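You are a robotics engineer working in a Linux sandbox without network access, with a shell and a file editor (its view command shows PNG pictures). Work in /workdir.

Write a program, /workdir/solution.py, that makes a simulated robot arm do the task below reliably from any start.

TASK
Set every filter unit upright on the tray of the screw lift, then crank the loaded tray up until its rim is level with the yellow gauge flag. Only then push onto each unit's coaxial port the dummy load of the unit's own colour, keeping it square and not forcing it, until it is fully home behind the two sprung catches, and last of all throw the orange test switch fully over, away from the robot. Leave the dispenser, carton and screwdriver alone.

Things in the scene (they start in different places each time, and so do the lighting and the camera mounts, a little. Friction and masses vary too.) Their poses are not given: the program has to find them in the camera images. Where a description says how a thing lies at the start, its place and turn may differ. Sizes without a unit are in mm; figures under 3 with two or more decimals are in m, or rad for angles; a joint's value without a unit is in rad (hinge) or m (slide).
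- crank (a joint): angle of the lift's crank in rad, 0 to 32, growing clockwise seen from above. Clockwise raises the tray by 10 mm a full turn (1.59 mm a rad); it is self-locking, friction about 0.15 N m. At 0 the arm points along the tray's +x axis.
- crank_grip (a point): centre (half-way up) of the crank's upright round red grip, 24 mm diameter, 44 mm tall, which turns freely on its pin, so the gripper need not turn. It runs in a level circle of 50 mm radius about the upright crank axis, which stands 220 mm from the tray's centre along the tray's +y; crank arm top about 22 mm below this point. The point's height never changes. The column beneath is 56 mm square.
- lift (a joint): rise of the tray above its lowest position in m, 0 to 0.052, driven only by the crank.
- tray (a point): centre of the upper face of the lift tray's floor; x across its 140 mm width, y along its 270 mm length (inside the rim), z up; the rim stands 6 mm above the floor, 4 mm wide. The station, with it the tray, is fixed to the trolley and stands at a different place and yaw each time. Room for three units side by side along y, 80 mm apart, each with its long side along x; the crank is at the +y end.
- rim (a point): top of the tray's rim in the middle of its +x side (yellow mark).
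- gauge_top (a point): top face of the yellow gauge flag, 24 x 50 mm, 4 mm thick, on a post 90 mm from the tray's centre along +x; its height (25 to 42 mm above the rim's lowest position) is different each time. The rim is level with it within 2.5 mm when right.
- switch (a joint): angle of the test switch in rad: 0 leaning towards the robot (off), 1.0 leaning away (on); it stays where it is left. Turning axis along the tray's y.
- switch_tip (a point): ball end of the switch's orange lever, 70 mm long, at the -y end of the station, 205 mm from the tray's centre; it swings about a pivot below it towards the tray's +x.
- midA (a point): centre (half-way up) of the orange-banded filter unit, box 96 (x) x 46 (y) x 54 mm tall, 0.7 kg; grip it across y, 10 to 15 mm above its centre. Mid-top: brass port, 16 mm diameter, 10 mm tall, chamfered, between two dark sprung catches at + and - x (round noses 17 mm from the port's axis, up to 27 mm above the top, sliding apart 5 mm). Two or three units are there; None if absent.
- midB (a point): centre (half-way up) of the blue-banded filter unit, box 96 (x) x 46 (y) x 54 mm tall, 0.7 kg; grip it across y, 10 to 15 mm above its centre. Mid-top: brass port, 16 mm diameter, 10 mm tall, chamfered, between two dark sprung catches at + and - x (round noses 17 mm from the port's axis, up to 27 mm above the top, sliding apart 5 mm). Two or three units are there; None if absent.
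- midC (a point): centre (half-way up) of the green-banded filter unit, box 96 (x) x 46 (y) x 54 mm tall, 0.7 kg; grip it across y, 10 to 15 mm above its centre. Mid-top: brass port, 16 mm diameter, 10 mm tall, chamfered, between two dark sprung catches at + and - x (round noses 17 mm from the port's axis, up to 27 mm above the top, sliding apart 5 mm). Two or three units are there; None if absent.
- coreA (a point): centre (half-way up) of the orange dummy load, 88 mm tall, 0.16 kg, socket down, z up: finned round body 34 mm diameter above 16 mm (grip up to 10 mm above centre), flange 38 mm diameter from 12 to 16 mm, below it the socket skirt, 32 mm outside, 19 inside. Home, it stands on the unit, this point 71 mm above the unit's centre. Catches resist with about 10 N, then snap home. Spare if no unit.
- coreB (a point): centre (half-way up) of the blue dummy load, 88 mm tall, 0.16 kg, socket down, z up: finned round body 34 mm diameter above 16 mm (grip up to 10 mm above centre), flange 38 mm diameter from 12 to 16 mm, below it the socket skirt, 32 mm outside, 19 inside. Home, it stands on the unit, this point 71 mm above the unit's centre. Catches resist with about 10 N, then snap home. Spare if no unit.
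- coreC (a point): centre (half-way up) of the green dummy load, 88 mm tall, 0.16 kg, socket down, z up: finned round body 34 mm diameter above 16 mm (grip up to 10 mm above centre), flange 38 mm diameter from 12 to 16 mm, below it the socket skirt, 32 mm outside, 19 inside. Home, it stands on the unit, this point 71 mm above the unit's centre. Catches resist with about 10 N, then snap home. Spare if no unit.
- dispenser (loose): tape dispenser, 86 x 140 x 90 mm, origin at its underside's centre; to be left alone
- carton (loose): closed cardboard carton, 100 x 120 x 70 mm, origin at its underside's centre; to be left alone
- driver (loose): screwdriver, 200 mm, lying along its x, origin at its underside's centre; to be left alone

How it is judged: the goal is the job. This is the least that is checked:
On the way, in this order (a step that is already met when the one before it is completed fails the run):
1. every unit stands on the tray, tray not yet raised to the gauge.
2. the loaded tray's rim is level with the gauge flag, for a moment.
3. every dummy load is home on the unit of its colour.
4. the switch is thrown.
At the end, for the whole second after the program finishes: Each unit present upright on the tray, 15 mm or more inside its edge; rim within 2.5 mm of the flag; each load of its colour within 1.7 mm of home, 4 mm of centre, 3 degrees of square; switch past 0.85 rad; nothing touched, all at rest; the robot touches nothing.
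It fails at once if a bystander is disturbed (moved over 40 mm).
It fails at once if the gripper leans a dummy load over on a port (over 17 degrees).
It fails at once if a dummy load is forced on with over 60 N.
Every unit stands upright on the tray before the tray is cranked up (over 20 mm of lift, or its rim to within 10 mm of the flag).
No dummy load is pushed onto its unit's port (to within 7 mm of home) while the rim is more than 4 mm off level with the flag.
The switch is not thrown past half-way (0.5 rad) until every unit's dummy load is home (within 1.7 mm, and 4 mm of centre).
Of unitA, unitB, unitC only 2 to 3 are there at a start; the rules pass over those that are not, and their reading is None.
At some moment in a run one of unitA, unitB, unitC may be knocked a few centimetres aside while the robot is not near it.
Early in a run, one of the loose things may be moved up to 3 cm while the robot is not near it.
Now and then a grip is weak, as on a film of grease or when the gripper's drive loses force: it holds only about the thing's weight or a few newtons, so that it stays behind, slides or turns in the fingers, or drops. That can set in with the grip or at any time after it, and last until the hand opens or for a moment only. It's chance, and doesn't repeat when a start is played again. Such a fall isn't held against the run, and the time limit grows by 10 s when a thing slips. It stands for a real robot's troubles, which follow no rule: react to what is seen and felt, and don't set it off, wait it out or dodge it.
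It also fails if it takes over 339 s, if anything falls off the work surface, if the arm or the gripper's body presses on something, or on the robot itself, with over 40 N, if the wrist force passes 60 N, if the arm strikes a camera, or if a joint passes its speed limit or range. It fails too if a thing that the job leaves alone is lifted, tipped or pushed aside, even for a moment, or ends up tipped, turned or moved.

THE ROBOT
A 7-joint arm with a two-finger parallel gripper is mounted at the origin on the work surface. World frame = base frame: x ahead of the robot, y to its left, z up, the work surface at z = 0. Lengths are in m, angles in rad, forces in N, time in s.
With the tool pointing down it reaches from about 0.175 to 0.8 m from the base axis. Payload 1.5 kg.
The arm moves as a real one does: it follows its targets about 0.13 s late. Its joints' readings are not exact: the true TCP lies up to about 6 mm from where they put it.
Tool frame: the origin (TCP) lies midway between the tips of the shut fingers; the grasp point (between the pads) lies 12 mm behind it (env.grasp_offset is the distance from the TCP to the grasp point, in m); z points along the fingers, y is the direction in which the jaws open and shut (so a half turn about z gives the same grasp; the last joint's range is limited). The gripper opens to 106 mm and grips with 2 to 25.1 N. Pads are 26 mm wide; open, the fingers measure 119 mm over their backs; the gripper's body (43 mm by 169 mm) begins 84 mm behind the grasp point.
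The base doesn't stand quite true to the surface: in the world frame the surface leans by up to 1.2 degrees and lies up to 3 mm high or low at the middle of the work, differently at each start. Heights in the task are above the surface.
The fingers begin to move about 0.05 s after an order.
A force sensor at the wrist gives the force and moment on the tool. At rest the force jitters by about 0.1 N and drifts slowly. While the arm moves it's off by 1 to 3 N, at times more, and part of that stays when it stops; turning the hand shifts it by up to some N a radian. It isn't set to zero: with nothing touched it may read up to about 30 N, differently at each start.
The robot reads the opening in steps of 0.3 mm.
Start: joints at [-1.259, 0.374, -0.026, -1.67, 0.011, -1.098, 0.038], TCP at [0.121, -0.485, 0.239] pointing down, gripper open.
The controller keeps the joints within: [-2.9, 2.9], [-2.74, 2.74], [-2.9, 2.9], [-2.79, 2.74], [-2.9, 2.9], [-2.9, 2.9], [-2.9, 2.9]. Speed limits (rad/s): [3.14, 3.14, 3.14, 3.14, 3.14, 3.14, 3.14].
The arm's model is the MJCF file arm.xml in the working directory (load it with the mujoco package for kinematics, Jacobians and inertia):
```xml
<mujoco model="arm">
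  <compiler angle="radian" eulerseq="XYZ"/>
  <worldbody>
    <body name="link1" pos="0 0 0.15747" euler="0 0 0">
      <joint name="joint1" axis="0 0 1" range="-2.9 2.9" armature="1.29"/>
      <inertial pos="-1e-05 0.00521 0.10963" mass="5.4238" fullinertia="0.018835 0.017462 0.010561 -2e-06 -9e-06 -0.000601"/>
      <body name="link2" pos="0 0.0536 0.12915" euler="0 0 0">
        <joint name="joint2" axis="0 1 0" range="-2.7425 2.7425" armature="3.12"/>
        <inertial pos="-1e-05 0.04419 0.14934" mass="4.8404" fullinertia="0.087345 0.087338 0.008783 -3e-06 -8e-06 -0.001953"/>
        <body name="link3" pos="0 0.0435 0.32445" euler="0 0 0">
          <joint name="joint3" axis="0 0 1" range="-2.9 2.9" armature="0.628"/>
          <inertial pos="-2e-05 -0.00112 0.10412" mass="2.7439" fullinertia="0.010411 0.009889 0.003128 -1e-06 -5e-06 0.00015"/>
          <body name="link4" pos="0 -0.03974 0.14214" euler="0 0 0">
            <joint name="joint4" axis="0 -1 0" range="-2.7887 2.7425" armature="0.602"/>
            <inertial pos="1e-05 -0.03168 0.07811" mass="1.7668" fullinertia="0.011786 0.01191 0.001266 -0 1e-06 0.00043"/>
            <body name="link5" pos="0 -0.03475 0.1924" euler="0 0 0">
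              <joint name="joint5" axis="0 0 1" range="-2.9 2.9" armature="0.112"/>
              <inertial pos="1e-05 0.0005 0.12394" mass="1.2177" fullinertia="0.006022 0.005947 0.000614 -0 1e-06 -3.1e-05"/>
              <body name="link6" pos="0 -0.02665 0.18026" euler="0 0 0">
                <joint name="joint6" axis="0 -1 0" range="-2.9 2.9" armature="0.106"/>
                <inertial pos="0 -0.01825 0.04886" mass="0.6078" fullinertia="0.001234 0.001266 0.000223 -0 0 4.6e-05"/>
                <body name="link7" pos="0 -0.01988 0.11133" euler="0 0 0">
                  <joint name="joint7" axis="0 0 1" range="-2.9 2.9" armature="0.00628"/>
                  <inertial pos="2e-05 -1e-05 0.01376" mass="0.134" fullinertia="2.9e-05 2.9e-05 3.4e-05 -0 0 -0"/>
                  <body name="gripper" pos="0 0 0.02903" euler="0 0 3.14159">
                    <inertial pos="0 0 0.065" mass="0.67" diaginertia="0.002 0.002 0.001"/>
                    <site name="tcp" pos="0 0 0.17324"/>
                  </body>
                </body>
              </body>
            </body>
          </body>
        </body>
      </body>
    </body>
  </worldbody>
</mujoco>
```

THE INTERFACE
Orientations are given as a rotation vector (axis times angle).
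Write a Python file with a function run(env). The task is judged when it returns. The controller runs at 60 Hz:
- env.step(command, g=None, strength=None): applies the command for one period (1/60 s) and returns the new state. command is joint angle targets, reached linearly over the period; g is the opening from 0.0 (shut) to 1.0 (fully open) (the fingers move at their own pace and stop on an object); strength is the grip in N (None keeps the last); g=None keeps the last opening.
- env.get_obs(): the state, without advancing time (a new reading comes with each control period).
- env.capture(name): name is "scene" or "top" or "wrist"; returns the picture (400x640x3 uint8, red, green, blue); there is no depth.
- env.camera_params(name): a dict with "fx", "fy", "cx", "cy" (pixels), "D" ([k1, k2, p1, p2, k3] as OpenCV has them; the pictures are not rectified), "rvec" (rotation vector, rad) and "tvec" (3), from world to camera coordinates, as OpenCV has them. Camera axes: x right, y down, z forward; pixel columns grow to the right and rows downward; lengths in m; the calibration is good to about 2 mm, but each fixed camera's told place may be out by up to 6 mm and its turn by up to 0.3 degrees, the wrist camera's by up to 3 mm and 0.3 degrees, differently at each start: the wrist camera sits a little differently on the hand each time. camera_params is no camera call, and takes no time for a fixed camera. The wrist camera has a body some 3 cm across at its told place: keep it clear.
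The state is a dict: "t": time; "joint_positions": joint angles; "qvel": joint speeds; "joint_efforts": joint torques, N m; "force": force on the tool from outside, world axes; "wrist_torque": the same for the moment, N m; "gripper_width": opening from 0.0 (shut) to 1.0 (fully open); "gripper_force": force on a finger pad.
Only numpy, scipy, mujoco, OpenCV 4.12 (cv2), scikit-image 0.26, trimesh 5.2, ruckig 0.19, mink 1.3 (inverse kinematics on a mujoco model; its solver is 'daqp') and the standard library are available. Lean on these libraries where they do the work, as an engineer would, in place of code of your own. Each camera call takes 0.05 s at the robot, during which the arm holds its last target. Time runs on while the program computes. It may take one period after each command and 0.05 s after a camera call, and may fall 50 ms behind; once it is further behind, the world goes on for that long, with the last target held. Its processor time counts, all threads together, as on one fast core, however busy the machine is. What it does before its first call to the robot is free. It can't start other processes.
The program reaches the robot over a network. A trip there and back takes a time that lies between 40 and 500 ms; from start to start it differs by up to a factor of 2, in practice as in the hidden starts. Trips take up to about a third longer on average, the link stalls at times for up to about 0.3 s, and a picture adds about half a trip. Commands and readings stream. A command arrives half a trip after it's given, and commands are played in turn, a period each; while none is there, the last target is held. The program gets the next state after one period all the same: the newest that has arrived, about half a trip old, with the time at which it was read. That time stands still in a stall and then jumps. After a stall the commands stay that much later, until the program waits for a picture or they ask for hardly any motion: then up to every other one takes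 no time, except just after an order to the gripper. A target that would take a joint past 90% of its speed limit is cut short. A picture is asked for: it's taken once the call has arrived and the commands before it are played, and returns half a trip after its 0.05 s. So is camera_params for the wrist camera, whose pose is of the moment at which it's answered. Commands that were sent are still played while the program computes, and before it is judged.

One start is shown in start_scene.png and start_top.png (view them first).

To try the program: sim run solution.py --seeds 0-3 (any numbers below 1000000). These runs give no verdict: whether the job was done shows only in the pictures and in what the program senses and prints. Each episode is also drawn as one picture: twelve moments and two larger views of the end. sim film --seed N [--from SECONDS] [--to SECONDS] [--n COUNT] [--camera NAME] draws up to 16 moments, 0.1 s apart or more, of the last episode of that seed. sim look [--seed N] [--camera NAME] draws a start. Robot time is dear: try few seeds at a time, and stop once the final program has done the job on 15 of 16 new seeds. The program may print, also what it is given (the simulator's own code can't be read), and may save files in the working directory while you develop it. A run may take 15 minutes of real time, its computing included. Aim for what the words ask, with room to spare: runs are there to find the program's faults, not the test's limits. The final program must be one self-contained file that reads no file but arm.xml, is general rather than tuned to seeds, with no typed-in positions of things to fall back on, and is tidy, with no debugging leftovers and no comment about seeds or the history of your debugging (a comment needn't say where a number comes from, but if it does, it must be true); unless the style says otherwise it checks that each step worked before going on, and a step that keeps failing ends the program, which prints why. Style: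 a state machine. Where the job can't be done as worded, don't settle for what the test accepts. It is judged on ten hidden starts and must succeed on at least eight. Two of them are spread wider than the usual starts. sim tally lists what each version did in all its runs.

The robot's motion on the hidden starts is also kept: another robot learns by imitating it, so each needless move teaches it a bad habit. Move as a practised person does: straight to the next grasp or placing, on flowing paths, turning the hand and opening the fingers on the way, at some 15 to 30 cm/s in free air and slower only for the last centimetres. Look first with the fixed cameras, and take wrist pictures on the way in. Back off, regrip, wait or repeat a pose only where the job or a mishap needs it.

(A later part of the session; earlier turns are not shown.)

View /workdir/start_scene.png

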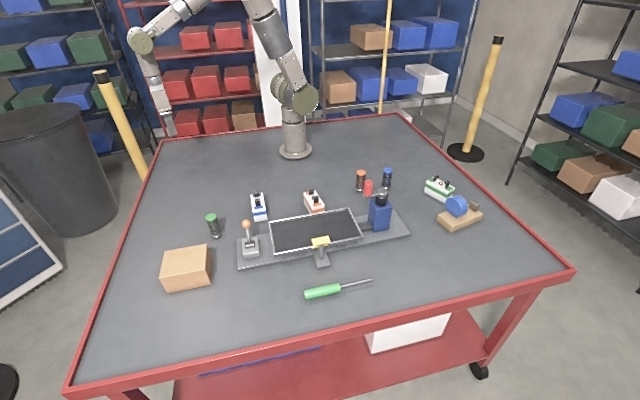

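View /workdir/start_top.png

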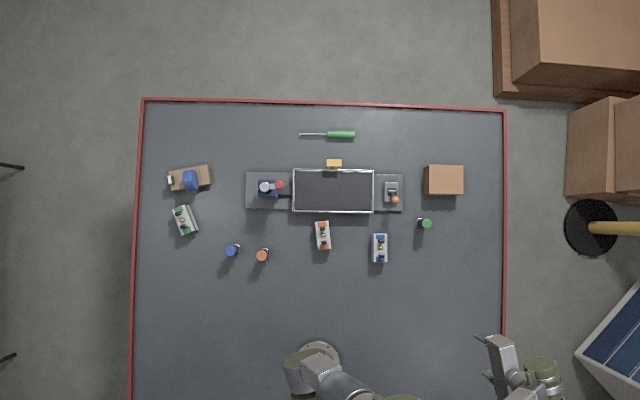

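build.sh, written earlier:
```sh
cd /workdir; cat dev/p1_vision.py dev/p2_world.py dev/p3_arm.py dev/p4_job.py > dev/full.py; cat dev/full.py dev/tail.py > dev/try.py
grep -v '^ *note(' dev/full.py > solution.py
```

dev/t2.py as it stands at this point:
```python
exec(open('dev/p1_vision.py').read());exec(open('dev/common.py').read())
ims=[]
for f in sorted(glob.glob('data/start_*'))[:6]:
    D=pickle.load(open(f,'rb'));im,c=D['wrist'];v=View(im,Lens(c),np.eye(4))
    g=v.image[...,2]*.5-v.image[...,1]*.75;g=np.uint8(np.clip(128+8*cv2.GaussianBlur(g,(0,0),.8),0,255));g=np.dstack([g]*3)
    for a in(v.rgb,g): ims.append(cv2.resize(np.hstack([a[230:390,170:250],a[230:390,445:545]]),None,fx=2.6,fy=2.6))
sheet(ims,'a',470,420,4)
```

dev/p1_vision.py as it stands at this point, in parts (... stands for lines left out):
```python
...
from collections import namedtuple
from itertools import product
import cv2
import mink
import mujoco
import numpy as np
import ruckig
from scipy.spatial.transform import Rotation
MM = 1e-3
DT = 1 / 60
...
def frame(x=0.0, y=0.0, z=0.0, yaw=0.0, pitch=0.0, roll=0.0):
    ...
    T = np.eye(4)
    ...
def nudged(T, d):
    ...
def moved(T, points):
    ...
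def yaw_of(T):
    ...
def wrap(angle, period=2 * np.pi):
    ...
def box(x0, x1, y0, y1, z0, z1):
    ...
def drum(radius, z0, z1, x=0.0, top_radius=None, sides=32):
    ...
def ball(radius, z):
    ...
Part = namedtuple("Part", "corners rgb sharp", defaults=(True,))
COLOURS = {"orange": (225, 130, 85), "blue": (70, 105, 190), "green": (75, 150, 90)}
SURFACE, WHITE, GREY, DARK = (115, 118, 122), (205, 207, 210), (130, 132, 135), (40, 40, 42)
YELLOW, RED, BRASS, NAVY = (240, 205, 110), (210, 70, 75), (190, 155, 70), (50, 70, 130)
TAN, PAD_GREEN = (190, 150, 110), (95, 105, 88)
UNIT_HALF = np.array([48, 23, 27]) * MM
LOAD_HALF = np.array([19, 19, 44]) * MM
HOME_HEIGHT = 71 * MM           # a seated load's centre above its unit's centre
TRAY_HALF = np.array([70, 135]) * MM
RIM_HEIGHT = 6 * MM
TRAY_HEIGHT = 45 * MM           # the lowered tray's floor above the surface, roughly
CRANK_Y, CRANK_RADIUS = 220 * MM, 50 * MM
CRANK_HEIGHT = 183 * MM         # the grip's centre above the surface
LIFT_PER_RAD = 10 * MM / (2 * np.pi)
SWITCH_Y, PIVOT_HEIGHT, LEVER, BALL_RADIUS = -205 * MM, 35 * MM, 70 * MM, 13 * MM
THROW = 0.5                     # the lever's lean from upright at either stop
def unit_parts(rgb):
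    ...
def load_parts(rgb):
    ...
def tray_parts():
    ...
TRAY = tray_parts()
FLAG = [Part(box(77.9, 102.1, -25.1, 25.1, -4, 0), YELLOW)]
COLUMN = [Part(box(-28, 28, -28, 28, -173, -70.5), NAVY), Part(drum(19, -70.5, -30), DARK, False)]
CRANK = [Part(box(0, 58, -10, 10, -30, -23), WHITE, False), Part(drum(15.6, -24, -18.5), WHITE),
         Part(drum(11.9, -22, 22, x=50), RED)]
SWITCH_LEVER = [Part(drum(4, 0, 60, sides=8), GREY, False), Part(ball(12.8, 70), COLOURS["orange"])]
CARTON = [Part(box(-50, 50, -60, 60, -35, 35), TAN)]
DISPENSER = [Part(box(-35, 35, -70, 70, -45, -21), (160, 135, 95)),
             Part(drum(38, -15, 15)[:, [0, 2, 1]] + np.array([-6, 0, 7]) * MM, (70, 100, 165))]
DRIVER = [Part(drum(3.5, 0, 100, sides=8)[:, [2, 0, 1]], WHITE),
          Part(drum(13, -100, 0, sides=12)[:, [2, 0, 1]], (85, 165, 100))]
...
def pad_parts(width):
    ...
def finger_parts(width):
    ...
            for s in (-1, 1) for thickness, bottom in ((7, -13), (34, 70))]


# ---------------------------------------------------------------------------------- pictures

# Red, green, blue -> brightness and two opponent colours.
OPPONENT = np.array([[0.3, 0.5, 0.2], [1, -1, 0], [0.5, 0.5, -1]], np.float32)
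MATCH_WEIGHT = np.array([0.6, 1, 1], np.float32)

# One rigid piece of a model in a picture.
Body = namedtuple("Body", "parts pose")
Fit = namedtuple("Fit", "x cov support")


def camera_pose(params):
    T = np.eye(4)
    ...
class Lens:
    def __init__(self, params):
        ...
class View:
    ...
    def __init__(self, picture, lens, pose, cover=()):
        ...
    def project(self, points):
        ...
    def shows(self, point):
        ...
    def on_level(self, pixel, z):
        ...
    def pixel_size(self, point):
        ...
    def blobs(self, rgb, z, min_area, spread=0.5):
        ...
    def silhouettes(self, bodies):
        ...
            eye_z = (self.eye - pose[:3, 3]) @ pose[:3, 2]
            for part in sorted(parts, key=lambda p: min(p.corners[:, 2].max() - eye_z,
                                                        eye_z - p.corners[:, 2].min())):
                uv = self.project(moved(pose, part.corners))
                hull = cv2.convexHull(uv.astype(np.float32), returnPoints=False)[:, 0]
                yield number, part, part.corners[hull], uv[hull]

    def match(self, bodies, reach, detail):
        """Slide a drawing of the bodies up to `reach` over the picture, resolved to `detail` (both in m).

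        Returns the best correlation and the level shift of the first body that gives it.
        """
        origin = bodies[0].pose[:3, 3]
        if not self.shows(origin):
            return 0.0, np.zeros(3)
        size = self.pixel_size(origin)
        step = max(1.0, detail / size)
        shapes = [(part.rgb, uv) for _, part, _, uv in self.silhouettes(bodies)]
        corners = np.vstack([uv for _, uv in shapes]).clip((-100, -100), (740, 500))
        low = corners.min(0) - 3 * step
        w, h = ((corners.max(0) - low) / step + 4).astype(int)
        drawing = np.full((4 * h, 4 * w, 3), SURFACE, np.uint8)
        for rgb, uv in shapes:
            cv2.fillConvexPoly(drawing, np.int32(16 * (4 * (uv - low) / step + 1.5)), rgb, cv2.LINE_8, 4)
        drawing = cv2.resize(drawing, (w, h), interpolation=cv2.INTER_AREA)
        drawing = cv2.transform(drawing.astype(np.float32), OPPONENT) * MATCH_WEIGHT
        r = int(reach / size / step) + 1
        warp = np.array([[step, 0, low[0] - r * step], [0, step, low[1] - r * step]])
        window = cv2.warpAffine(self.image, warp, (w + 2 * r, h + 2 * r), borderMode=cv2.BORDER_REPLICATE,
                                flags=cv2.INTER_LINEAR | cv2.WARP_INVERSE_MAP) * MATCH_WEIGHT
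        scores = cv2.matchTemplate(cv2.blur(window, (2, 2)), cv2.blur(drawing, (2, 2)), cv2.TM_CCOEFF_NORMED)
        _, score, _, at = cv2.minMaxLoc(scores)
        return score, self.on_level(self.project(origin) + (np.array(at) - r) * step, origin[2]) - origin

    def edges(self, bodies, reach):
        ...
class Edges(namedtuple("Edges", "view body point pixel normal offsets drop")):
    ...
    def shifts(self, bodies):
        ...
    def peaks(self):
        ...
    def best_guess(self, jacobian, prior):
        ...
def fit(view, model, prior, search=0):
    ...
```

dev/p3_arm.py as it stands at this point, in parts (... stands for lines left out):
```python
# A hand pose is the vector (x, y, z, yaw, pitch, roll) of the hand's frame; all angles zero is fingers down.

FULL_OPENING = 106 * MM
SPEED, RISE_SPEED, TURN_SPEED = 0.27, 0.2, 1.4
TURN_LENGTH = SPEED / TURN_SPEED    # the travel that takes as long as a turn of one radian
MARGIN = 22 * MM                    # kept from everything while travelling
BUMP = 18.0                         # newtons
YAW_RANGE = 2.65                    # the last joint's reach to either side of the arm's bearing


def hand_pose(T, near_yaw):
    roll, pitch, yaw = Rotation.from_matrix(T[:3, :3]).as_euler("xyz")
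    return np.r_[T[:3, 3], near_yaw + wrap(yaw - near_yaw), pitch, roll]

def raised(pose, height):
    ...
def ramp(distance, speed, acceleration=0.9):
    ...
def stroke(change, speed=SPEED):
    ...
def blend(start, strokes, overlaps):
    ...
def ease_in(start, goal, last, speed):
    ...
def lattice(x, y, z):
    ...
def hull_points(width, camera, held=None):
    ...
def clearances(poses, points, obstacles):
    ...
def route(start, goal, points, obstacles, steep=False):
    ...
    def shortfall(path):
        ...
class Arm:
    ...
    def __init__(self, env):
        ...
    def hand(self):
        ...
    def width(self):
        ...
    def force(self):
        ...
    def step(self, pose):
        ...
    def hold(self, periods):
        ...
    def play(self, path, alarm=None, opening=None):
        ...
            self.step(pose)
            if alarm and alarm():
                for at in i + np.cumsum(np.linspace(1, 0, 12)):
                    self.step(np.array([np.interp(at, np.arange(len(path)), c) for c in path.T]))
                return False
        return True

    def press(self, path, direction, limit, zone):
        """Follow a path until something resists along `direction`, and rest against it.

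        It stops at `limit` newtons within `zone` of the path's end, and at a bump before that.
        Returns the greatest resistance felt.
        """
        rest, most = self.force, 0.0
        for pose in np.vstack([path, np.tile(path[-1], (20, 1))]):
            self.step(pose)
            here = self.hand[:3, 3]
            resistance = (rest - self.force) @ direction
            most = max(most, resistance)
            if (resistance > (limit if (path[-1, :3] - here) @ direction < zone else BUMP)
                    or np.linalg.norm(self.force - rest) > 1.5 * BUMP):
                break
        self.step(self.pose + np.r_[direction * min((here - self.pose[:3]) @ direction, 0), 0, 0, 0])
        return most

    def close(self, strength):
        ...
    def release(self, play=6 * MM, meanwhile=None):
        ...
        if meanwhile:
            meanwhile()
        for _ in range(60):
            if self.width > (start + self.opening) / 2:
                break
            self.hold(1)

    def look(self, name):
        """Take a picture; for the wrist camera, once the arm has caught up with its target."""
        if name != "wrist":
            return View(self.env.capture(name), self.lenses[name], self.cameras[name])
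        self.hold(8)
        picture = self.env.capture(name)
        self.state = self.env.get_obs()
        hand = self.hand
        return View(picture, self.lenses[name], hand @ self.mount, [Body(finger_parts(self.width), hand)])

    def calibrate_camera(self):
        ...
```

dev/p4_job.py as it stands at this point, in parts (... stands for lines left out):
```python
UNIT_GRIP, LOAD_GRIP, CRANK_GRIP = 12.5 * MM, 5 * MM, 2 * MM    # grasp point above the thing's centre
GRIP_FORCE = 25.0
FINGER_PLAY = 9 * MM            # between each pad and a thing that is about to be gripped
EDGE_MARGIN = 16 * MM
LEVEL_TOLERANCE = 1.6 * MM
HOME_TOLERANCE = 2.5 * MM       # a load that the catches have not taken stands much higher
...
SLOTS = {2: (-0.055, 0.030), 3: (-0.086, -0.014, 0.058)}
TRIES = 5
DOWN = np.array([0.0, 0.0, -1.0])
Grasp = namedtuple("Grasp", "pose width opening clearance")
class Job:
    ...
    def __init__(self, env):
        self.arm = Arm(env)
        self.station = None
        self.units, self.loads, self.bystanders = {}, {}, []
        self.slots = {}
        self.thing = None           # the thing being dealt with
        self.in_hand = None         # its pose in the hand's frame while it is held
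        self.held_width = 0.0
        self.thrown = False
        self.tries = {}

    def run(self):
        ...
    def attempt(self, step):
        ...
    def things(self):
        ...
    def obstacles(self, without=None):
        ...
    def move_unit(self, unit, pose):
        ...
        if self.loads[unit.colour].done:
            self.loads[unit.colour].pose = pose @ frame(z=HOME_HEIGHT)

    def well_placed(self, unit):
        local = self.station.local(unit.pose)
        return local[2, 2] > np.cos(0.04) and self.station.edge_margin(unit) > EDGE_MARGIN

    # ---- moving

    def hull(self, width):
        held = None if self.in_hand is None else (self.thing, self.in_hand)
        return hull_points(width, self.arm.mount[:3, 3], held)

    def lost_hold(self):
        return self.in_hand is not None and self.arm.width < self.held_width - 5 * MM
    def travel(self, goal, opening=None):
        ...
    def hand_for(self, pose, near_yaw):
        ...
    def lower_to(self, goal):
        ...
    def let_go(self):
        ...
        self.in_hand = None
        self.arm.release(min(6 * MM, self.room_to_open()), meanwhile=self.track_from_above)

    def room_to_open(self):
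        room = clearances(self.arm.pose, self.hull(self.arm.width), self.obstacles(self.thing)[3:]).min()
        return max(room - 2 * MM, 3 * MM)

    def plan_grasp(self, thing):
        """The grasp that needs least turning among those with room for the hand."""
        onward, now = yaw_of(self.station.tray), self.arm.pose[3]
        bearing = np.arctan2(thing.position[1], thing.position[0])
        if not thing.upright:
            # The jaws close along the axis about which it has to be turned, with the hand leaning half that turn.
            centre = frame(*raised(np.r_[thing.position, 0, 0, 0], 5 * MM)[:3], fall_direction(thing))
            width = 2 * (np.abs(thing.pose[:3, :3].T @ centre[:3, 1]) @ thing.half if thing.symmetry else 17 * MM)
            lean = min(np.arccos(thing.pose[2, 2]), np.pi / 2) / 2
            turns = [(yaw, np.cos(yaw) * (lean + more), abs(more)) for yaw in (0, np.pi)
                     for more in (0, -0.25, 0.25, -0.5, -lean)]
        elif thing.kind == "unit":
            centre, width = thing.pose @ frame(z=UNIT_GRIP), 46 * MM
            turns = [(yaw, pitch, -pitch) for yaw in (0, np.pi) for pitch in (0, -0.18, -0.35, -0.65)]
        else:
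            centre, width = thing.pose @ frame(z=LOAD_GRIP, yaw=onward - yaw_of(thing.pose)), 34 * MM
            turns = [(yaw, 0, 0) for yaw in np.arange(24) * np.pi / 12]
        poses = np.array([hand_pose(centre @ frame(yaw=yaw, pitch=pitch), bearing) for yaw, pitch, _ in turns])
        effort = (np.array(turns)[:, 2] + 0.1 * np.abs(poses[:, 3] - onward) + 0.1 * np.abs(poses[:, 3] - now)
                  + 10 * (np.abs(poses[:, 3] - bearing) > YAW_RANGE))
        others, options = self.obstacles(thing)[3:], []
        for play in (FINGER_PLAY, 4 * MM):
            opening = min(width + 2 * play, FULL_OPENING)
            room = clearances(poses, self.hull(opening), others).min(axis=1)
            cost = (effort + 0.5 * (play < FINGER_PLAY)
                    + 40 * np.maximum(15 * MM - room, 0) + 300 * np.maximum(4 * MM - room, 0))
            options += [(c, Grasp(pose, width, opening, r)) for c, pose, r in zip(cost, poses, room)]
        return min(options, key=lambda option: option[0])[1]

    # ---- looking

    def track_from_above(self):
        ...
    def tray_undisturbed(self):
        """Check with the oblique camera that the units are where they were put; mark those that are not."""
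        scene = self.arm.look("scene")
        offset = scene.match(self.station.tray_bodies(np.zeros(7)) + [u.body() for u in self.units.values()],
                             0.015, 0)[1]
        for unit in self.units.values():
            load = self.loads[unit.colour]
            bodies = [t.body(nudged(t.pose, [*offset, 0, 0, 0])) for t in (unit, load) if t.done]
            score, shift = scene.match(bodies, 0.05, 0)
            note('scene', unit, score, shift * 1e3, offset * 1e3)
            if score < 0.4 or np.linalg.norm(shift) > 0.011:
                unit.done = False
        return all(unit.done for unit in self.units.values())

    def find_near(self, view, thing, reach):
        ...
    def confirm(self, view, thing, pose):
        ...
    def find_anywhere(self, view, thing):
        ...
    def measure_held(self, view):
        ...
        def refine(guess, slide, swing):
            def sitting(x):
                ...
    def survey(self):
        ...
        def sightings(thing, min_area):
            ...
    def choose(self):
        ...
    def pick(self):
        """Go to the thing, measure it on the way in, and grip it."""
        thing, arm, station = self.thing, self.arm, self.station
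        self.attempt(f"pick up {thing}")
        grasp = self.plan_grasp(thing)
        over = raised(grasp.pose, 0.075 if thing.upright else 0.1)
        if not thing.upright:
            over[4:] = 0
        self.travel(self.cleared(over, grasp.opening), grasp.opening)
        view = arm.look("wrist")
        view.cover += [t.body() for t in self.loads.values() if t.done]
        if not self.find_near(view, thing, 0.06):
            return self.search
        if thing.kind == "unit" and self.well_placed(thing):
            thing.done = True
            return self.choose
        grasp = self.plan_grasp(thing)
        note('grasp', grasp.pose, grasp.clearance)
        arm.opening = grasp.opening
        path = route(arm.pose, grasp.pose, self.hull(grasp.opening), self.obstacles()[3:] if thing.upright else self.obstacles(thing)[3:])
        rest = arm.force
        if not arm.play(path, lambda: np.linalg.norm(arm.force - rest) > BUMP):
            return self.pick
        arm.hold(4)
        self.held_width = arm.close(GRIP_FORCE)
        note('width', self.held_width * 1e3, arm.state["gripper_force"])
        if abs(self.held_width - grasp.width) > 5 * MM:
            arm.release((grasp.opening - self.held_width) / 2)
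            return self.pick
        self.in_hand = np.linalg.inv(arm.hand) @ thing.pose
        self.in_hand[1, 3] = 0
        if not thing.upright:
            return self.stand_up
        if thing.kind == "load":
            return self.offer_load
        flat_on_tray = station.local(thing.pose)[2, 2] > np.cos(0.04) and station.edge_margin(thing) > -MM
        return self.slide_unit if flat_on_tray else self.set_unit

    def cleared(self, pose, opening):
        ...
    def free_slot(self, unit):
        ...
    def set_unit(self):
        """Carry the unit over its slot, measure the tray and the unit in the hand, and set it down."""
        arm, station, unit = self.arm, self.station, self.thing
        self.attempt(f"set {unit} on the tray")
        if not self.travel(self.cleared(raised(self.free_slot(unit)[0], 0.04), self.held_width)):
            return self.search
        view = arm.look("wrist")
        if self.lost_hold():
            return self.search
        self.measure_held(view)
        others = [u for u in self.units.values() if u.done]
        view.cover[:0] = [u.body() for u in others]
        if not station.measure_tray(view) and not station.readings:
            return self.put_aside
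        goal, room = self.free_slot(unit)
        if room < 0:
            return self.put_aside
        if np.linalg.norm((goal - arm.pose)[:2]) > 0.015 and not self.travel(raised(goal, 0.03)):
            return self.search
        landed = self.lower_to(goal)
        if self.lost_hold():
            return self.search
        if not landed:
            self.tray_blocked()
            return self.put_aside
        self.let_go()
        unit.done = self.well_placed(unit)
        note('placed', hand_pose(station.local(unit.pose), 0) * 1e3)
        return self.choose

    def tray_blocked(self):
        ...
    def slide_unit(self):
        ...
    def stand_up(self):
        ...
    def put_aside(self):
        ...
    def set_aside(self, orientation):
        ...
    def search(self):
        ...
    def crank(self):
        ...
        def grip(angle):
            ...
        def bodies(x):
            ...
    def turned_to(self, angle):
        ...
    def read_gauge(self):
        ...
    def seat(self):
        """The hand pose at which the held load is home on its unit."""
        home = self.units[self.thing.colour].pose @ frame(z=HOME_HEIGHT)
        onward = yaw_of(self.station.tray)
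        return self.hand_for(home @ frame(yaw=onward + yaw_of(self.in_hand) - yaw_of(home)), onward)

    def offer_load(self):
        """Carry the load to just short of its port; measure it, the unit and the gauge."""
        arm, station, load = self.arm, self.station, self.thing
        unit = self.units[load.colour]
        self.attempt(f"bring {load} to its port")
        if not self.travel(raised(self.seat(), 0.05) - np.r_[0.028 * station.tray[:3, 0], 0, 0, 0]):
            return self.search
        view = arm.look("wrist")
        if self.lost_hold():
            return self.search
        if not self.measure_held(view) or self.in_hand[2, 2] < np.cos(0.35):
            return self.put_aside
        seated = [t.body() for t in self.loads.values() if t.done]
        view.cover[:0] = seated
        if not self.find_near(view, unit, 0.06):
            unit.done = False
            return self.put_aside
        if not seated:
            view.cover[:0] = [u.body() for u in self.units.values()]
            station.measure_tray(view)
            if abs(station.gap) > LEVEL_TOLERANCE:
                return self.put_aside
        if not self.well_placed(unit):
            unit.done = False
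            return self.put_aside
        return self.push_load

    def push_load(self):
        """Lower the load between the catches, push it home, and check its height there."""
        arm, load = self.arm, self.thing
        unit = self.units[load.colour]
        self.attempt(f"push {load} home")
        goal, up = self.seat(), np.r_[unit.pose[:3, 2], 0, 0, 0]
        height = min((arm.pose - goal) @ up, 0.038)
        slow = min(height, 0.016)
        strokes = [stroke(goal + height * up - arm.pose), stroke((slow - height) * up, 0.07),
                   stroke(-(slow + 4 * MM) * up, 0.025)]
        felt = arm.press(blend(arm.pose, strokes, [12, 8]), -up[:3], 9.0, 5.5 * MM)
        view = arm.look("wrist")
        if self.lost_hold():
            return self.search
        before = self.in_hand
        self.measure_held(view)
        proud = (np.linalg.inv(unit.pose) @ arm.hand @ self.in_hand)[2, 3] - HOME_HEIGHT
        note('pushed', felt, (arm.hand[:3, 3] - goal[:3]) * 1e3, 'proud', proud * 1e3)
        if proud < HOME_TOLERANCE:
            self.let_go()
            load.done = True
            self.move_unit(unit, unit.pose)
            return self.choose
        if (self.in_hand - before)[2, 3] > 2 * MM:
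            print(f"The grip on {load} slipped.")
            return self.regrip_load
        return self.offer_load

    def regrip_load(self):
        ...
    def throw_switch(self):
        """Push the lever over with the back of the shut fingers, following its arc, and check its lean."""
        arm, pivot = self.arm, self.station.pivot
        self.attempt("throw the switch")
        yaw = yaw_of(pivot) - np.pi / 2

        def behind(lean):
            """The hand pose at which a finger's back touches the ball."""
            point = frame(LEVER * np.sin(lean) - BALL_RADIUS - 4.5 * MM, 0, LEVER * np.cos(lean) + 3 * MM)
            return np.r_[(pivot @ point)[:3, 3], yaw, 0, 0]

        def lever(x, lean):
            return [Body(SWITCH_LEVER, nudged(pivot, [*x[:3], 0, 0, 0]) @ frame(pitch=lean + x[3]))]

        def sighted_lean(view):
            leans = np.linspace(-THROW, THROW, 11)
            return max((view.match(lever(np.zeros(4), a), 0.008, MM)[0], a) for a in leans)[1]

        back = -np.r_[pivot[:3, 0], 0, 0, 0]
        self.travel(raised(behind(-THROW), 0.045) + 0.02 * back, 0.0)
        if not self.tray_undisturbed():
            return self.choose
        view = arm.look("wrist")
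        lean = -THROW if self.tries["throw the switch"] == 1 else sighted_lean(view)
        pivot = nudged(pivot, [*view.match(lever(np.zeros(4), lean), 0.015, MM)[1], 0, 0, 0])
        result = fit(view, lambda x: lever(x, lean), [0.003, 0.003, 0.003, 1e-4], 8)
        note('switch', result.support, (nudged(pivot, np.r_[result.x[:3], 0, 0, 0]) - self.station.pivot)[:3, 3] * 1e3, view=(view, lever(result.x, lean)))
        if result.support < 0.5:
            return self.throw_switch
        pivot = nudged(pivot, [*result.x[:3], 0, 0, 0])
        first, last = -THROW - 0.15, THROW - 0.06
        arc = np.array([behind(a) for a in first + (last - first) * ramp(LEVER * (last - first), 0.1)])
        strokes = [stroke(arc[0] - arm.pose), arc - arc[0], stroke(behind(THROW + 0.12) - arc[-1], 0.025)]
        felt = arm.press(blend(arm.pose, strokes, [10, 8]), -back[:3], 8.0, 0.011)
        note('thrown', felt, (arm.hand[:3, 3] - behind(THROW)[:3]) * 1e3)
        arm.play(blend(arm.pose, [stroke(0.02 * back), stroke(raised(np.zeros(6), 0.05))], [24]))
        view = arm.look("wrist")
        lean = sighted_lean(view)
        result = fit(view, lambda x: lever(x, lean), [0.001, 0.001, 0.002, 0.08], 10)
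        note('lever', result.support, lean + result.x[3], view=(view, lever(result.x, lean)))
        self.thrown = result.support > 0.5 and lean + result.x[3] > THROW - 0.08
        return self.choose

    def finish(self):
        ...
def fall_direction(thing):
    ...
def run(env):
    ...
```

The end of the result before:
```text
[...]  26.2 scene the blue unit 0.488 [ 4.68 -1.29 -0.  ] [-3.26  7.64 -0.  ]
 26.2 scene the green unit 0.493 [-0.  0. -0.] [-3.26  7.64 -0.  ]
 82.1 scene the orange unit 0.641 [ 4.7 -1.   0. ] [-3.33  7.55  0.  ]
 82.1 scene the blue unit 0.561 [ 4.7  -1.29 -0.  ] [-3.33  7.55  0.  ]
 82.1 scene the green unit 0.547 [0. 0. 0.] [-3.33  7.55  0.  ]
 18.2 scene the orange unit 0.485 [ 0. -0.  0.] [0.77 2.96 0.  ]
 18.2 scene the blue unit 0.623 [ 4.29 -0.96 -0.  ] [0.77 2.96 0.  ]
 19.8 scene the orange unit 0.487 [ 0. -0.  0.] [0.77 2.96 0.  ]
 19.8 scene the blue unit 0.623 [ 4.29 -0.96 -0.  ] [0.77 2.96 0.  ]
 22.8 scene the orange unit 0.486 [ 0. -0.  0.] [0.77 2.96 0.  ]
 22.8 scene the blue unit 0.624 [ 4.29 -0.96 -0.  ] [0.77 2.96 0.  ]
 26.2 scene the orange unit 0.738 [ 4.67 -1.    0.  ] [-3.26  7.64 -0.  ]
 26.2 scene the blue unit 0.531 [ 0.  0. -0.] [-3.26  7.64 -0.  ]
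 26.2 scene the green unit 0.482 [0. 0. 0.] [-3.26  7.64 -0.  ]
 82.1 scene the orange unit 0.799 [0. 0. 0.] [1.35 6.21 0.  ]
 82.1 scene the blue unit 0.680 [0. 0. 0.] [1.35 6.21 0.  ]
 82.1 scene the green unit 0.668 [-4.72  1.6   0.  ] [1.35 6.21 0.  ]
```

```bash
cd /workdir; python - <<'E'
def sub(f,*pairs):
    s=open(f).read()
    for a,b in pairs:
        assert a in s,a; s=s.replace(a,b)
    open(f,'w').write(s)
sub('dev/p1_vision.py',("MATCH_WEIGHT = np.array([0.6, 1, 1], np.float32)\n",""),("def match(self, bodies, reach, detail):","def match(self, bodies, reach, detail, brightness=0.6):"),
("        Returns the best correlation and","        `brightness` is the weight of brightness against colour.\n        Returns the best correlation and"),
("        size = self.pixel_size(origin)\n","        size, weight = self.pixel_size(origin), np.float32([brightness, 1, 1])\n"),("MATCH_WEIGHT","weight"))
sub('dev/p3_arm.py',("def press(self, path, direction, limit, zone):","def press(self, path, direction, limit, zone, bump=BUMP):"),("and at a bump before that","and at `bump` newtons before that"),
("< zone else BUMP)","< zone else bump)"),("self.force - rest) > 1.5 * BUMP","self.force - rest) > 1.2 * bump"),
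('def look(self, name):','def look(self, name, settle=8):'),("        self.hold(8)\n        picture","        self.hold(settle)\n        picture"),
("def ramp(",'''def out_of_reach(pose):
    """Whether a hand pose is beyond the arm's stretch or the last joint's range."""
    wrist = moved(frame(*pose), (0, 0, WRIST_LENGTH))
    return (np.linalg.norm(wrist - SHOULDER) > STRETCH
            or abs(pose[3] - np.arctan2(wrist[1], wrist[0])) > YAW_RANGE)


def ramp('''),
("YAW_RANGE =","SHOULDER, STRETCH, WRIST_LENGTH = (0, 0, 0.287), 0.815, 0.302\nYAW_RANGE ="))
s=open('dev/p4_job.py').read()
a=s.index("    def plan_grasp");b=s.index("        others, options = self.obstacles(thing)[3:], []")
s=s[:a]+'''    def plan_grasp(self, thing):
        """The grasp that needs least turning among those with room for the hand."""
        onward = self.load_yaw if thing.kind == "load" else yaw_of(self.station.tray)
        if not thing.upright:
            # The jaws close along the axis about which it has to be turned, with the hand leaning half that turn.
            centre = frame(*thing.position + (0, 0, 5 * MM), fall_direction(thing))
            lean = min(np.arccos(thing.pose[2, 2]), np.pi / 2) / 2
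            ways = [(frame(yaw=yaw, pitch=np.cos(yaw) * (lean + more)), abs(more))
                    for yaw in (0, np.pi) for more in (0, -0.25, 0.25, -0.5, -lean)]
        elif thing.kind == "load":
            centre = thing.pose @ frame(z=LOAD_GRIP, yaw=onward - yaw_of(thing.pose))
            ways = [(frame(yaw=yaw), 0) for yaw in np.arange(24) * np.pi / 12]
        else:
            centre = thing.pose @ frame(z=UNIT_GRIP)
            ways = [(frame(yaw=yaw, pitch=pitch), -pitch) for yaw in (0, np.pi) for pitch in (0, -0.18, -0.35)]
            if self.slidable(thing):
                # Sliding also works with a grip near one end, which keeps clear of a load or a neighbour.
                ways += [(frame(yaw=yaw) @ frame(x, pitch=pitch), abs(pitch) + 20 * abs(x)) for yaw in (0, np.pi)
                         for x in (0, -0.02, 0.02, -0.04, 0.04) for pitch in (0, -0.35, -0.55, -0.75, 0.45)]
        jaws = np.abs(thing.pose[:3, :3].T @ centre[:3, 1])
        width = 34 * MM if thing.kind == "load" else 2 * thing.half[np.argmax(jaws)]
        bearing = np.arctan2(thing.position[1], thing.position[0])
        poses = np.array([hand_pose(centre @ way, bearing) for way, _ in ways])
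        effort = np.array([extra + 0.2 * abs(pose[3] - onward) + 0.1 * abs(pose[3] - self.arm.pose[3])
                           + 100 * out_of_reach(pose) for pose, (_, extra) in zip(poses, ways)])
'''+s[b:]
open('dev/p4_job.py','w').write(s)
sub('dev/p4_job.py',
("    # ---- moving\n",'''    def slidable(self, unit):
        """Whether a unit stands flat on the tray's floor."""
        return self.station.local(unit.pose)[2, 2] > np.cos(0.04) and self.station.edge_margin(unit) > -2 * MM

    @property
    def load_yaw(self):
        """The hand's yaw for fitting a load: with the jaws in line with the catches, they cannot swing it."""
        return yaw_of(self.station.tray) - np.pi / 2

    # ---- moving
'''),
('''        local = self.station.local(unit.pose)
        return local[2, 2] > np.cos(0.04) and self''','''        return self.slidable(unit) and self'''),
('''        flat_on_tray = station.local(thing.pose)[2, 2] > np.cos(0.04) and station.edge_margin(thing) > -MM
        return self.slide_unit if flat_on_tray else''','''        return self.slide_unit if self.slidable(thing) else'''),
("        thing, arm, station = self.thing, self.arm, self.station\n        self.attempt(f\"pick","        thing, arm = self.thing, self.arm\n        self.attempt(f\"pick"),
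('''        onward = yaw_of(self.station.tray)
        return self.hand_for(home @ frame(yaw=onward + yaw_of(self.in_hand) - yaw_of(home)), onward)''','''        return self.hand_for(home @ frame(yaw=self.load_yaw + yaw_of(self.in_hand) - yaw_of(home)), self.load_yaw)'''),
('''raised(self.seat(), 0.05) - np.r_[0.028 * station.tray[:3, 0], 0, 0, 0]):
            return self.search
        view = arm.look("wrist")''','''self.seat() + np.r_[station.tray[:3, :3] @ (-0.025, 0.022, 0.052), 0, 0, 0]):
            return self.search
        view = arm.look("wrist", settle=12)'''),
('''        if not self.find_near(view, unit, 0.06):
            unit.done = False
''','''        if not self.find_near(view, unit, 0.06) or not self.slidable(unit):
            unit.done = False
'''),
('''        if not self.well_placed(unit):
            unit.done = False
            return self.put_aside
        return self.push_load''','''        unit.done = self.well_placed(unit)
        return self.push_load'''),
('''        strokes = [stroke(goal + height * up - arm.pose), stroke((slow - height) * up, 0.07),
                   stroke(-(slow + 4 * MM) * up, 0.025)]
        felt = arm.press(blend(arm.pose, strokes, [12, 8]), -up[:3], 9.0, 5.5 * MM)
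''','''        strokes = [stroke(goal + height * up - arm.pose), stroke((slow - height) * up, 0.07),
                   stroke(-(slow + 4 * MM) * up, 0.025)]
        path = blend(arm.pose, strokes, [12, 8])
        # Pushed back by the catches, the arm flexes outwards; the path leans inwards by as much.
        loaded = np.interp((path - goal) @ up, [7 * MM, 13 * MM], [1, 0])
        path[:, :2] -= ARM_FLEX * loaded[:, None] * goal[:2] / np.linalg.norm(goal[:2])
        felt = arm.press(path, -up[:3], 9.0, 5.5 * MM, bump=28.0)
'''),
("TRIES = 5\n","ARM_FLEX = 1.7 * MM\nTRIES = 5\n"),
('''        offset = scene.match(self.station.tray_bodies(np.zeros(7)) + [u.body() for u in self.units.values()],
                             0.015, 0)[1]''','''        offset = scene.match(self.station.tray_bodies(np.zeros(7)) + [u.body() for u in self.units.values()],
                             0.018, 0)[1]'''),
("score, shift = scene.match(bodies, 0.05, 0)","score, shift = scene.match(bodies, 0.06, 0, brightness=0.25)"),
('''            if score < 0.4 or np.linalg.norm(shift) > 0.011:
                unit.done = False
''','''            sighting = unit.position + shift
            reported = np.linalg.norm(sighting - self.sightings.get(unit.colour, np.inf)) < 7 * MM
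            if (score < 0.25 or np.linalg.norm(shift) > 11 * MM) and not reported:
                self.sightings[unit.colour] = sighting
                self.move_unit(unit, nudged(unit.pose, [*shift * (score > 0.4), 0, 0, 0]))
                unit.done = False
'''),
("        self.slots = {}\n","        self.slots = {}\n        self.sightings = {}         # where the oblique camera last reported a unit to have strayed to\n"),
('''        result = fit(view, lambda x: lever(x, lean), [0.003, 0.003, 0.003, 1e-4], 8)''','''        result = fit(view, lambda x: lever(x, lean), [0.0007, 0.003, 0.003, 0.08], 16)'''),
('''        pivot = nudged(pivot, [*view.match(lever(np.zeros(4), lean), 0.015, MM)[1], 0, 0, 0])
''',''),
("        lean = -THROW if self.tries[\"throw the switch\"] == 1 else sighted_lean(view)","        lean = sighted_lean(view)"),
("note('switch', result.support,","note('switch', result.support, lean + result.x[3],"),
("-back[:3], 8.0, 0.011)","-back[:3], 6.0, 0.018)"),
("        yaw = yaw_of(pivot) - np.pi / 2\n",""),("return np.r_[(pivot @ point)[:3, 3], yaw, 0, 0]","return np.r_[(pivot @ point)[:3, 3], self.load_yaw, 0, 0]"),
("return self.hand_for(","return self.hand_for("),
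)
E
sh dev/build.sh; sim run dev/try.py --seeds 0,1,3,4 | grep -v -E ' (grasp|width|placed|scene) '
```

```text
seed 0: ran (82.93 s, 1.31 s of it while the program computed)
  peaks (forces smoothed over 0.04 s; joint_speed as a share of its limit): {'wrist_N': 30.3, 'joint_speed': 0.54}
  printed:
      0.0 pads [-1.29 -0.46  0.53] 0.660
      3.6 confirm the green unit 0.765 [-5.9  -8.63 -1.13] [-122.   -465.85  -23.2     6.52    7.67   11.77]
      8.0 held 0.709 [ -0.3   -0.07 -13.44   4.07   1.32   1.2 ]
      8.0 tray 0.967 [ 632.71   30.63   53.75 -112.88    0.56    8.99] 30.862 [1.68 2.51 0.74 0.5 ]
      9.0 lowered 3.674 [ 0.56  0.8  -1.35]
     11.5 confirm the orange unit 0.821 [-0.54 -6.22  4.33] [-210.74  116.76  -23.59  155.9     0.64    0.96]
     14.8 held 0.776 [ -0.46  -0.09 -12.56   1.02   1.31   2.65]
     14.8 tray 1.000 [ 633.56   30.97   53.84 -112.98   -0.56   10.81] 32.339 [0.92 1.46 0.63 0.41]
     15.8 lowered 4.722 [ 0.24 -0.57 -1.13]
     18.2 confirm the blue unit 0.968 [-0.9  -5.29  5.52] [-146.83  221.29  -23.63 2880.16   -1.42   -0.46]
     21.8 held 0.798 [   -3.41    -0.17   -11.85 -3138.78  -189.09    -0.46]
     21.8 tray 0.990 [ 633.29   30.22   53.09 -113.98    2.05   13.79] 31.580 [1.9  1.86 0.71 0.47]
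     22.8 lowered 4.082 [ 0.45  0.11 -0.02]
     25.2 crank 0.973 0.022 [ 0.57  1.77 -1.75]
     32.8 cranked True 31.630
     35.9 confirm the blue load 0.878 [-1.76 -4.85  6.93] [-99.94 387.21 -39.37 114.01  -2.26  -0.55]
     39.6 held 0.738 [   0.21   -0.33   -4.94 1684.51    2.29    4.89]
     39.6 confirm the blue unit 0.639 [2.36 0.29 0.19] [   2.75   58.72   27.17 3139.63    0.41    0.28]
     39.6 tray 1.000 [ 635.33   30.22   85.03 -113.7     1.83   12.97] 0.830 [2.46 2.9  1.37 0.55]
     41.7 held 0.764 [   0.05   -0.36   -5.   1684.48    0.24    5.23]
     41.7 pushed 28.117 [-0.08 -0.57 12.43] proud 12.375
     43.0 held 0.709 [   0.01   -0.4    -4.94 1684.53    1.92    8.74]
     43.0 confirm the blue unit 0.633 [-0.15  0.75  0.34] [    0.58    58.76    27.28 -3140.93     0.11     0.28]
     43.0 tray 1.000 [ 635.24   30.98   85.17 -113.46    1.74   12.32] 0.761 [2.44 2.9  1.34 0.55]
     45.2 held 0.724 [  -0.03   -0.41   -4.95 1684.49    0.96    9.18]
     45.2 pushed 28.441 [-0.11 -0.64 11.94] proud 11.939
     46.4 held 0.730 [   0.06   -0.41   -4.84 1684.6     1.85   10.1 ]
     46.4 confirm the blue unit 0.777 [-0.01 -0.25  0.22] [    0.8     57.74    27.41 -3140.86    -0.16    -0.17]
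     46.4 tray 1.000 [ 635.25   30.98   85.24 -113.5     1.48   11.88] 0.660 [2.45 2.9  1.34 0.55]
     48.6 held 0.709 [  -0.11   -0.45   -5.07 1684.44    1.31    7.69]
     48.6 pushed 29.011 [-0.12 -0.66 11.84] proud 11.615
     49.8 held 0.719 [  -0.07   -0.46   -4.99 1684.57    2.14   10.08]
     49.8 confirm the blue unit 0.635 [-0.    0.04 -0.13] [   0.78   57.76   27.22 3141.47    0.05   -0.15]
     49.8 tray 1.000 [ 635.25   30.95   85.25 -113.61    1.15   11.6 ] 0.618 [2.44 2.9  1.35 0.56]
     52.2 held 0.693 [  -0.11   -0.42   -4.62 1684.56    4.22   10.25]
     52.2 pushed 27.415 [-1.01 -0.52 -2.26] proud -1.882
     54.5 confirm the orange load 0.935 [-1.5  -3.7   1.82] [-150.26  -60.16  -38.91  113.63   -1.94   -2.25]
     58.1 held 0.906 [  -0.55   -0.36   -4.94 1684.25    2.53    5.96]
     58.1 confirm the orange unit 0.726 [-17.42   5.35   0.71] [-19.26 -11.79  26.78  30.11  -0.19  -1.  ]
     60.2 held 0.913 [  -0.6    -0.27   -4.82 1684.34    3.2     9.36]
     60.2 pushed 9.512 [-1.77 -0.35 -1.27] proud -1.145
     63.1 confirm the orange unit 0.979 [-1.54  0.3  -1.27] [-20.82 -11.68  25.51  30.3   -0.31   0.13]
     66.5 confirm the orange unit 0.996 [ 0.25 -0.31  1.16] [ -1.37 -14.9   26.76  -1.36  -0.35   0.19]
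     69.4 confirm the green load 0.967 [-3.07 -6.09 -2.54] [ -17.91 -473.47  -38.32  113.62   -0.51   -2.54]
     73.3 held 0.811 [  -0.86   -0.42   -6.03 1684.38    6.38    0.56]
     73.3 confirm the green unit 0.697 [2.27 0.86 0.09] [  0.26 -85.01  26.12  -2.32  -0.45  -0.69]
     75.6 held 0.840 [  -0.97   -0.25   -5.77 1684.38    8.13    4.33]
     75.6 pushed 9.385 [-1.5   0.17 -1.53] proud -1.269
     78.0 switch 1.000 -0.554 [-0.11 -0.94  0.77]
     80.0 thrown 6.090 [-5.68  1.03  0.33]
     81.3 lever 1.000 0.444
    Done.
    log 06684124
seed 1: stopped at 50.94 s: the force at the wrist passed 60 N (50.94 s, 1.2 s of it while the program computed)
  peaks (forces smoothed over 0.04 s; joint_speed as a share of its limit): {'wrist_N': 60.73, 'joint_speed': 0.77}
  printed:
      0.0 pads [-1.16  2.54 -0.01] 0.588
      4.7 confirm the blue unit 0.807 [  7.03 -13.01   2.43] [-178.34    5.95  -17.11 2818.4   -15.25   -2.79]
      7.9 held 0.930 [   -1.34     0.07   -13.18 -3138.9     -3.77     1.33]
      7.9 tray 0.958 [631.24  -2.84  47.12 111.64  11.2   -3.42] 38.588 [0.92 1.36 0.59 0.33]
      9.4 lowered 3.850 [ 0.42 -0.11 -1.09]
     12.0 confirm the orange unit 0.845 [  7.3  -11.5    1.44] [-180.74  185.17  -20.08 -207.05    2.08    0.61]
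     15.4 held 0.826 [ -0.57   0.01 -12.24   1.64   2.73   1.11]
     15.4 tray 0.960 [631.25  -2.47  47.16 110.87  14.6   -1.  ] 37.140 [0.95 1.29 0.62 0.37]
     16.5 lowered 3.694 [ 0.47 -0.39 -1.1 ]
     18.8 crank 0.586 0.050 [ 0.72  1.52 -3.31]
     27.8 cranked True 37.827
     30.6 confirm the orange load 0.912 [ 8.68 -8.16 -1.46] [ -65.5   490.56  -42.99 -110.86   -1.17    0.47]
     34.7 held 0.835 [  -0.22   -0.25   -4.42 1459.56    3.82    3.12]
     34.7 confirm the orange unit 0.795 [1.58 0.52 0.29] [ 2.07 29.89 26.21 -0.06 -0.07 -0.07]
     34.7 tray 1.000 [632.17  -1.84  83.73 109.88  14.17   0.11] 0.841 [2.25 2.96 1.26 0.5 ]
     37.3 held 0.794 [  -0.42   -0.28   -2.56 1459.59    5.77   15.82]
     37.3 pushed 7.207 [-1.41  0.18 -3.47] proud -1.626
     40.1 confirm the blue load 0.980 [  4.9  -16.03   0.03] [ -75.71 -345.14  -40.74 -109.92   -0.5    -3.19]
     43.7 held 0.889 [  -1.4    -0.13   -6.1  1460.7     5.68    4.21]
     46.3 lowered 5.794 [ 0.31 -0.05 -0.77]
     49.0 confirm the blue unit 0.672 [-25.69  41.12   0.68] [ -21.08  -12.23   27.79 3075.72   -0.23   -0.72]
seed 3: ran (75.18 s, 4.98 s of it while the program computed)
  peaks (forces smoothed over 0.04 s; joint_speed as a share of its limit): {'wrist_N': 10.38, 'joint_speed': 0.52}
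  printed:
      0.0 pads [0.23 0.45 0.11] 0.685
      4.2 confirm the green unit 0.914 [ 1.26 -3.53 -4.98] [-155.02 -112.55  -25.13   65.03  -15.43    5.08]
      7.2 held 0.831 [ -0.29  -0.17 -12.81   3.64  -2.95  -0.59]
      7.2 tray 0.991 [609.77 -39.91  47.31  19.54 -18.36  -3.42] 31.721 [1.96 2.4  0.76 0.53]
      8.3 lowered 4.745 [ 0.26 -0.15 -1.45]
     11.1 confirm the blue unit 0.912 [ 3.45  0.55 -4.08] [-185.62  230.67  -20.2   455.1    -0.68    0.51]
     14.6 held 0.779 [ -0.3   -0.18 -12.39   0.24   3.28   1.1 ]
     14.6 tray 0.997 [609.54 -39.88  47.05  18.72 -18.7    0.4 ] 32.150 [0.98 1.44 0.64 0.4 ]
     15.6 lowered 4.545 [ 0.52  0.09 -0.6 ]
     18.8 confirm the orange unit 0.868 [ 4.92  2.52 -0.65] [-102.09  425.79  -18.97  131.13   -0.8     0.48]
     23.5 held 0.866 [ -0.99  -0.17 -12.84   1.08  -3.13   1.11]
     23.5 tray 0.987 [609.48 -39.74  46.11  19.44 -17.24   2.59] 32.023 [1.92 2.05 0.73 0.68]
     24.4 lowered 4.267 [0.54 0.05 0.77]
     26.8 crank 0.719 -0.050 [ 0.64  1.12 -0.13]
     34.7 cranked True 32.066
     37.5 confirm the green load 0.905 [ 4.59  4.47 -5.39] [-153.85  345.22  -37.73  -19.44   -1.85   -0.11]
     41.6 held 0.852 [  -0.8    -0.56   -4.27 1550.79   -1.19   13.17]
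     41.6 confirm the green unit 0.872 [-13.18  35.43   0.48] [ -11.96  -50.5    27.86 -129.3     0.05   -1.78]
     41.6 tray 0.985 [609.42 -40.12  78.63  18.81 -19.31   0.96] 0.985 [1.85 2.83 0.98 0.51]
     44.0 held 0.812 [  -0.36   -0.5    -3.74 1550.72   -1.88   21.47]
     44.0 pushed 8.001 [-1.51  0.96 -2.69] proud -2.132
    Looking for the green unit.
     48.3 anywhere the green unit 0.488 [ 0.6  -0.09  0.11 -0.06 -0.02 -3.14]
     51.1 anywhere the green unit 0.496 [ 0.6  -0.09  0.11 -0.12 -0.02  0.  ]
    Looking for the green unit.
     55.6 anywhere the green unit 0.485 [ 0.6  -0.09  0.11 -0.06 -0.02 -3.14]
     58.5 anywhere the green unit 0.493 [ 0.6  -0.09  0.11 -0.12 -0.02  0.  ]
    Looking for the green unit.
     63.0 anywhere the green unit 0.486 [ 0.6  -0.09  0.11 -0.06 -0.02 -3.14]
     65.8 anywhere the green unit 0.496 [ 0.6  -0.09  0.11 -0.06 -0.02  0.  ]
    Looking for the green unit.
     70.4 anywhere the green unit 0.495 [ 0.6  -0.09  0.11 -0.12 -0.02 -3.14]
     73.2 anywhere the green unit 0.496 [ 0.6  -0.09  0.11 -0.12 -0.02  0.  ]
    Stopped: could not pick up the green unit in 5 tries.
    log 06095766
seed 4: ran (71.64 s, 2.26 s of it while the program computed)
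  peaks (forces smoothed over 0.04 s; joint_speed as a share of its limit): {'wrist_N': 11.3, 'joint_speed': 0.42}
  printed:
      0.0 pads [ 0.83  0.31 -2.5 ] 0.569
      3.6 confirm the green unit 0.653 [ 5.34 -5.89  4.83] [-217.71 -177.97  -15.2   103.04    6.73    1.43]
      7.3 held 0.670 [ -0.65   0.17 -11.87   2.54   6.91   0.6 ]
      7.3 tray 0.970 [630.75 -60.43  51.67 -97.73   9.58 -12.18] 36.976 [1.63 2.1  0.72 0.37]
      8.3 lowered 6.599 [-0.31  0.26 -2.06]
      8.4 moved the orange unit 0.742 [-10.75  17.24   0.  ]
     11.1 confirm the blue unit 0.801 [ 5.63 -2.14  3.13] [-224.25  189.53  -21.37  543.79    0.95    0.57]
     14.5 held 0.654 [ -0.23   0.08 -11.89  -0.26   2.91   1.06]
     14.5 tray 0.991 [630.19 -60.22  50.82 -96.95   9.32  -9.54] 37.440 [0.93 1.35 0.61 0.39]
     15.6 lowered 3.587 [ 0.5  -0.04 -0.8 ]
     19.2 confirm the orange unit 0.847 [ 7.51 -2.22  2.1 ] [-188.82  554.11  -18.19  529.92    0.96    0.14]
     24.5 held 0.646 [ -1.66  -0.   -12.87   3.31  -0.01   0.26]
     24.5 tray 0.936 [629.75 -60.36  50.55 -97.52   8.57  -6.98] 36.350 [1.86 1.81 0.7  0.62]
     25.7 lowered 3.875 [ 0.33 -0.06 -0.31]
     28.0 crank 0.684 0.033 [ 1.56  0.47 -1.41]
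     36.8 cranked True 36.978
     39.5 confirm the blue load 0.987 [ 5.61 -2.56  3.04] [-126.32   34.05  -41.39   97.53   -0.29    0.69]
     43.5 held 0.543 [ -4.06  -0.28 -11.09 620.73 -25.05 -19.33]
     43.5 confirm the blue unit 0.809 [ 2.4  -0.12  1.04] [  3.36 -13.63  27.58   0.69  -0.05   0.5 ]
     43.5 tray 0.980 [631.33 -59.65  87.49 -99.26   8.83  -9.29] 1.128 [2.08 2.92 1.1  0.48]
     46.2 held 0.558 [ -3.55  -0.35  -9.99 620.75 -19.42 -15.03]
     46.2 pushed 7.152 [-1.33  0.2  -3.22] proud -2.140
     49.1 confirm the green load 0.836 [ 2.09 -4.27  3.01] [ -52.86 -396.84  -44.64   99.23   -0.53   -2.29]
     52.8 held 0.453 [  -1.82   -0.26   -5.65 1669.94    1.64    8.27]
     52.8 confirm the green unit 0.706 [ 1.71 -0.   -0.64] [  1.34 -86.08  25.77   3.61  -0.01  -0.21]
     55.5 held 0.539 [  -1.98   -0.15   -5.56 1669.98    2.77   15.65]
     55.5 pushed 7.578 [-1.11  0.6  -2.27] proud -2.185
     58.7 confirm the orange load 0.852 [ 6.93 -0.67  3.09] [-246.08  277.17  -40.     99.25   -1.41    0.9 ]
     62.1 held 0.787 [  -0.56   -0.05   -5.35 1669.93   -0.68   17.18]
     62.1 confirm the orange unit 0.676 [2.47 0.06 0.14] [ 1.5  57.61 27.07  0.38 -0.21 -0.68]
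     64.4 held 0.786 [  -0.66   -0.03   -5.27 1670.     -1.54   26.16]
     64.4 pushed 12.480 [-1.4   0.13 -1.46] proud -1.397
     67.1 switch 1.000 -0.459 [ 0.01  0.78 -3.32]
     68.9 thrown 6.820 [-5.11  0.58  0.48]
     70.0 lever 1.000 0.462
    Done.
    log 15117765
seed 0 drawn, picture: /workdir/pics/film_17_0.png
seed 1 drawn, picture: /workdir/pics/film_17_1.png
seed 3 drawn, picture: /workdir/pics/film_17_3.png
seed 4 drawn, picture: /workdir/pics/film_17_4.png
4 run
```

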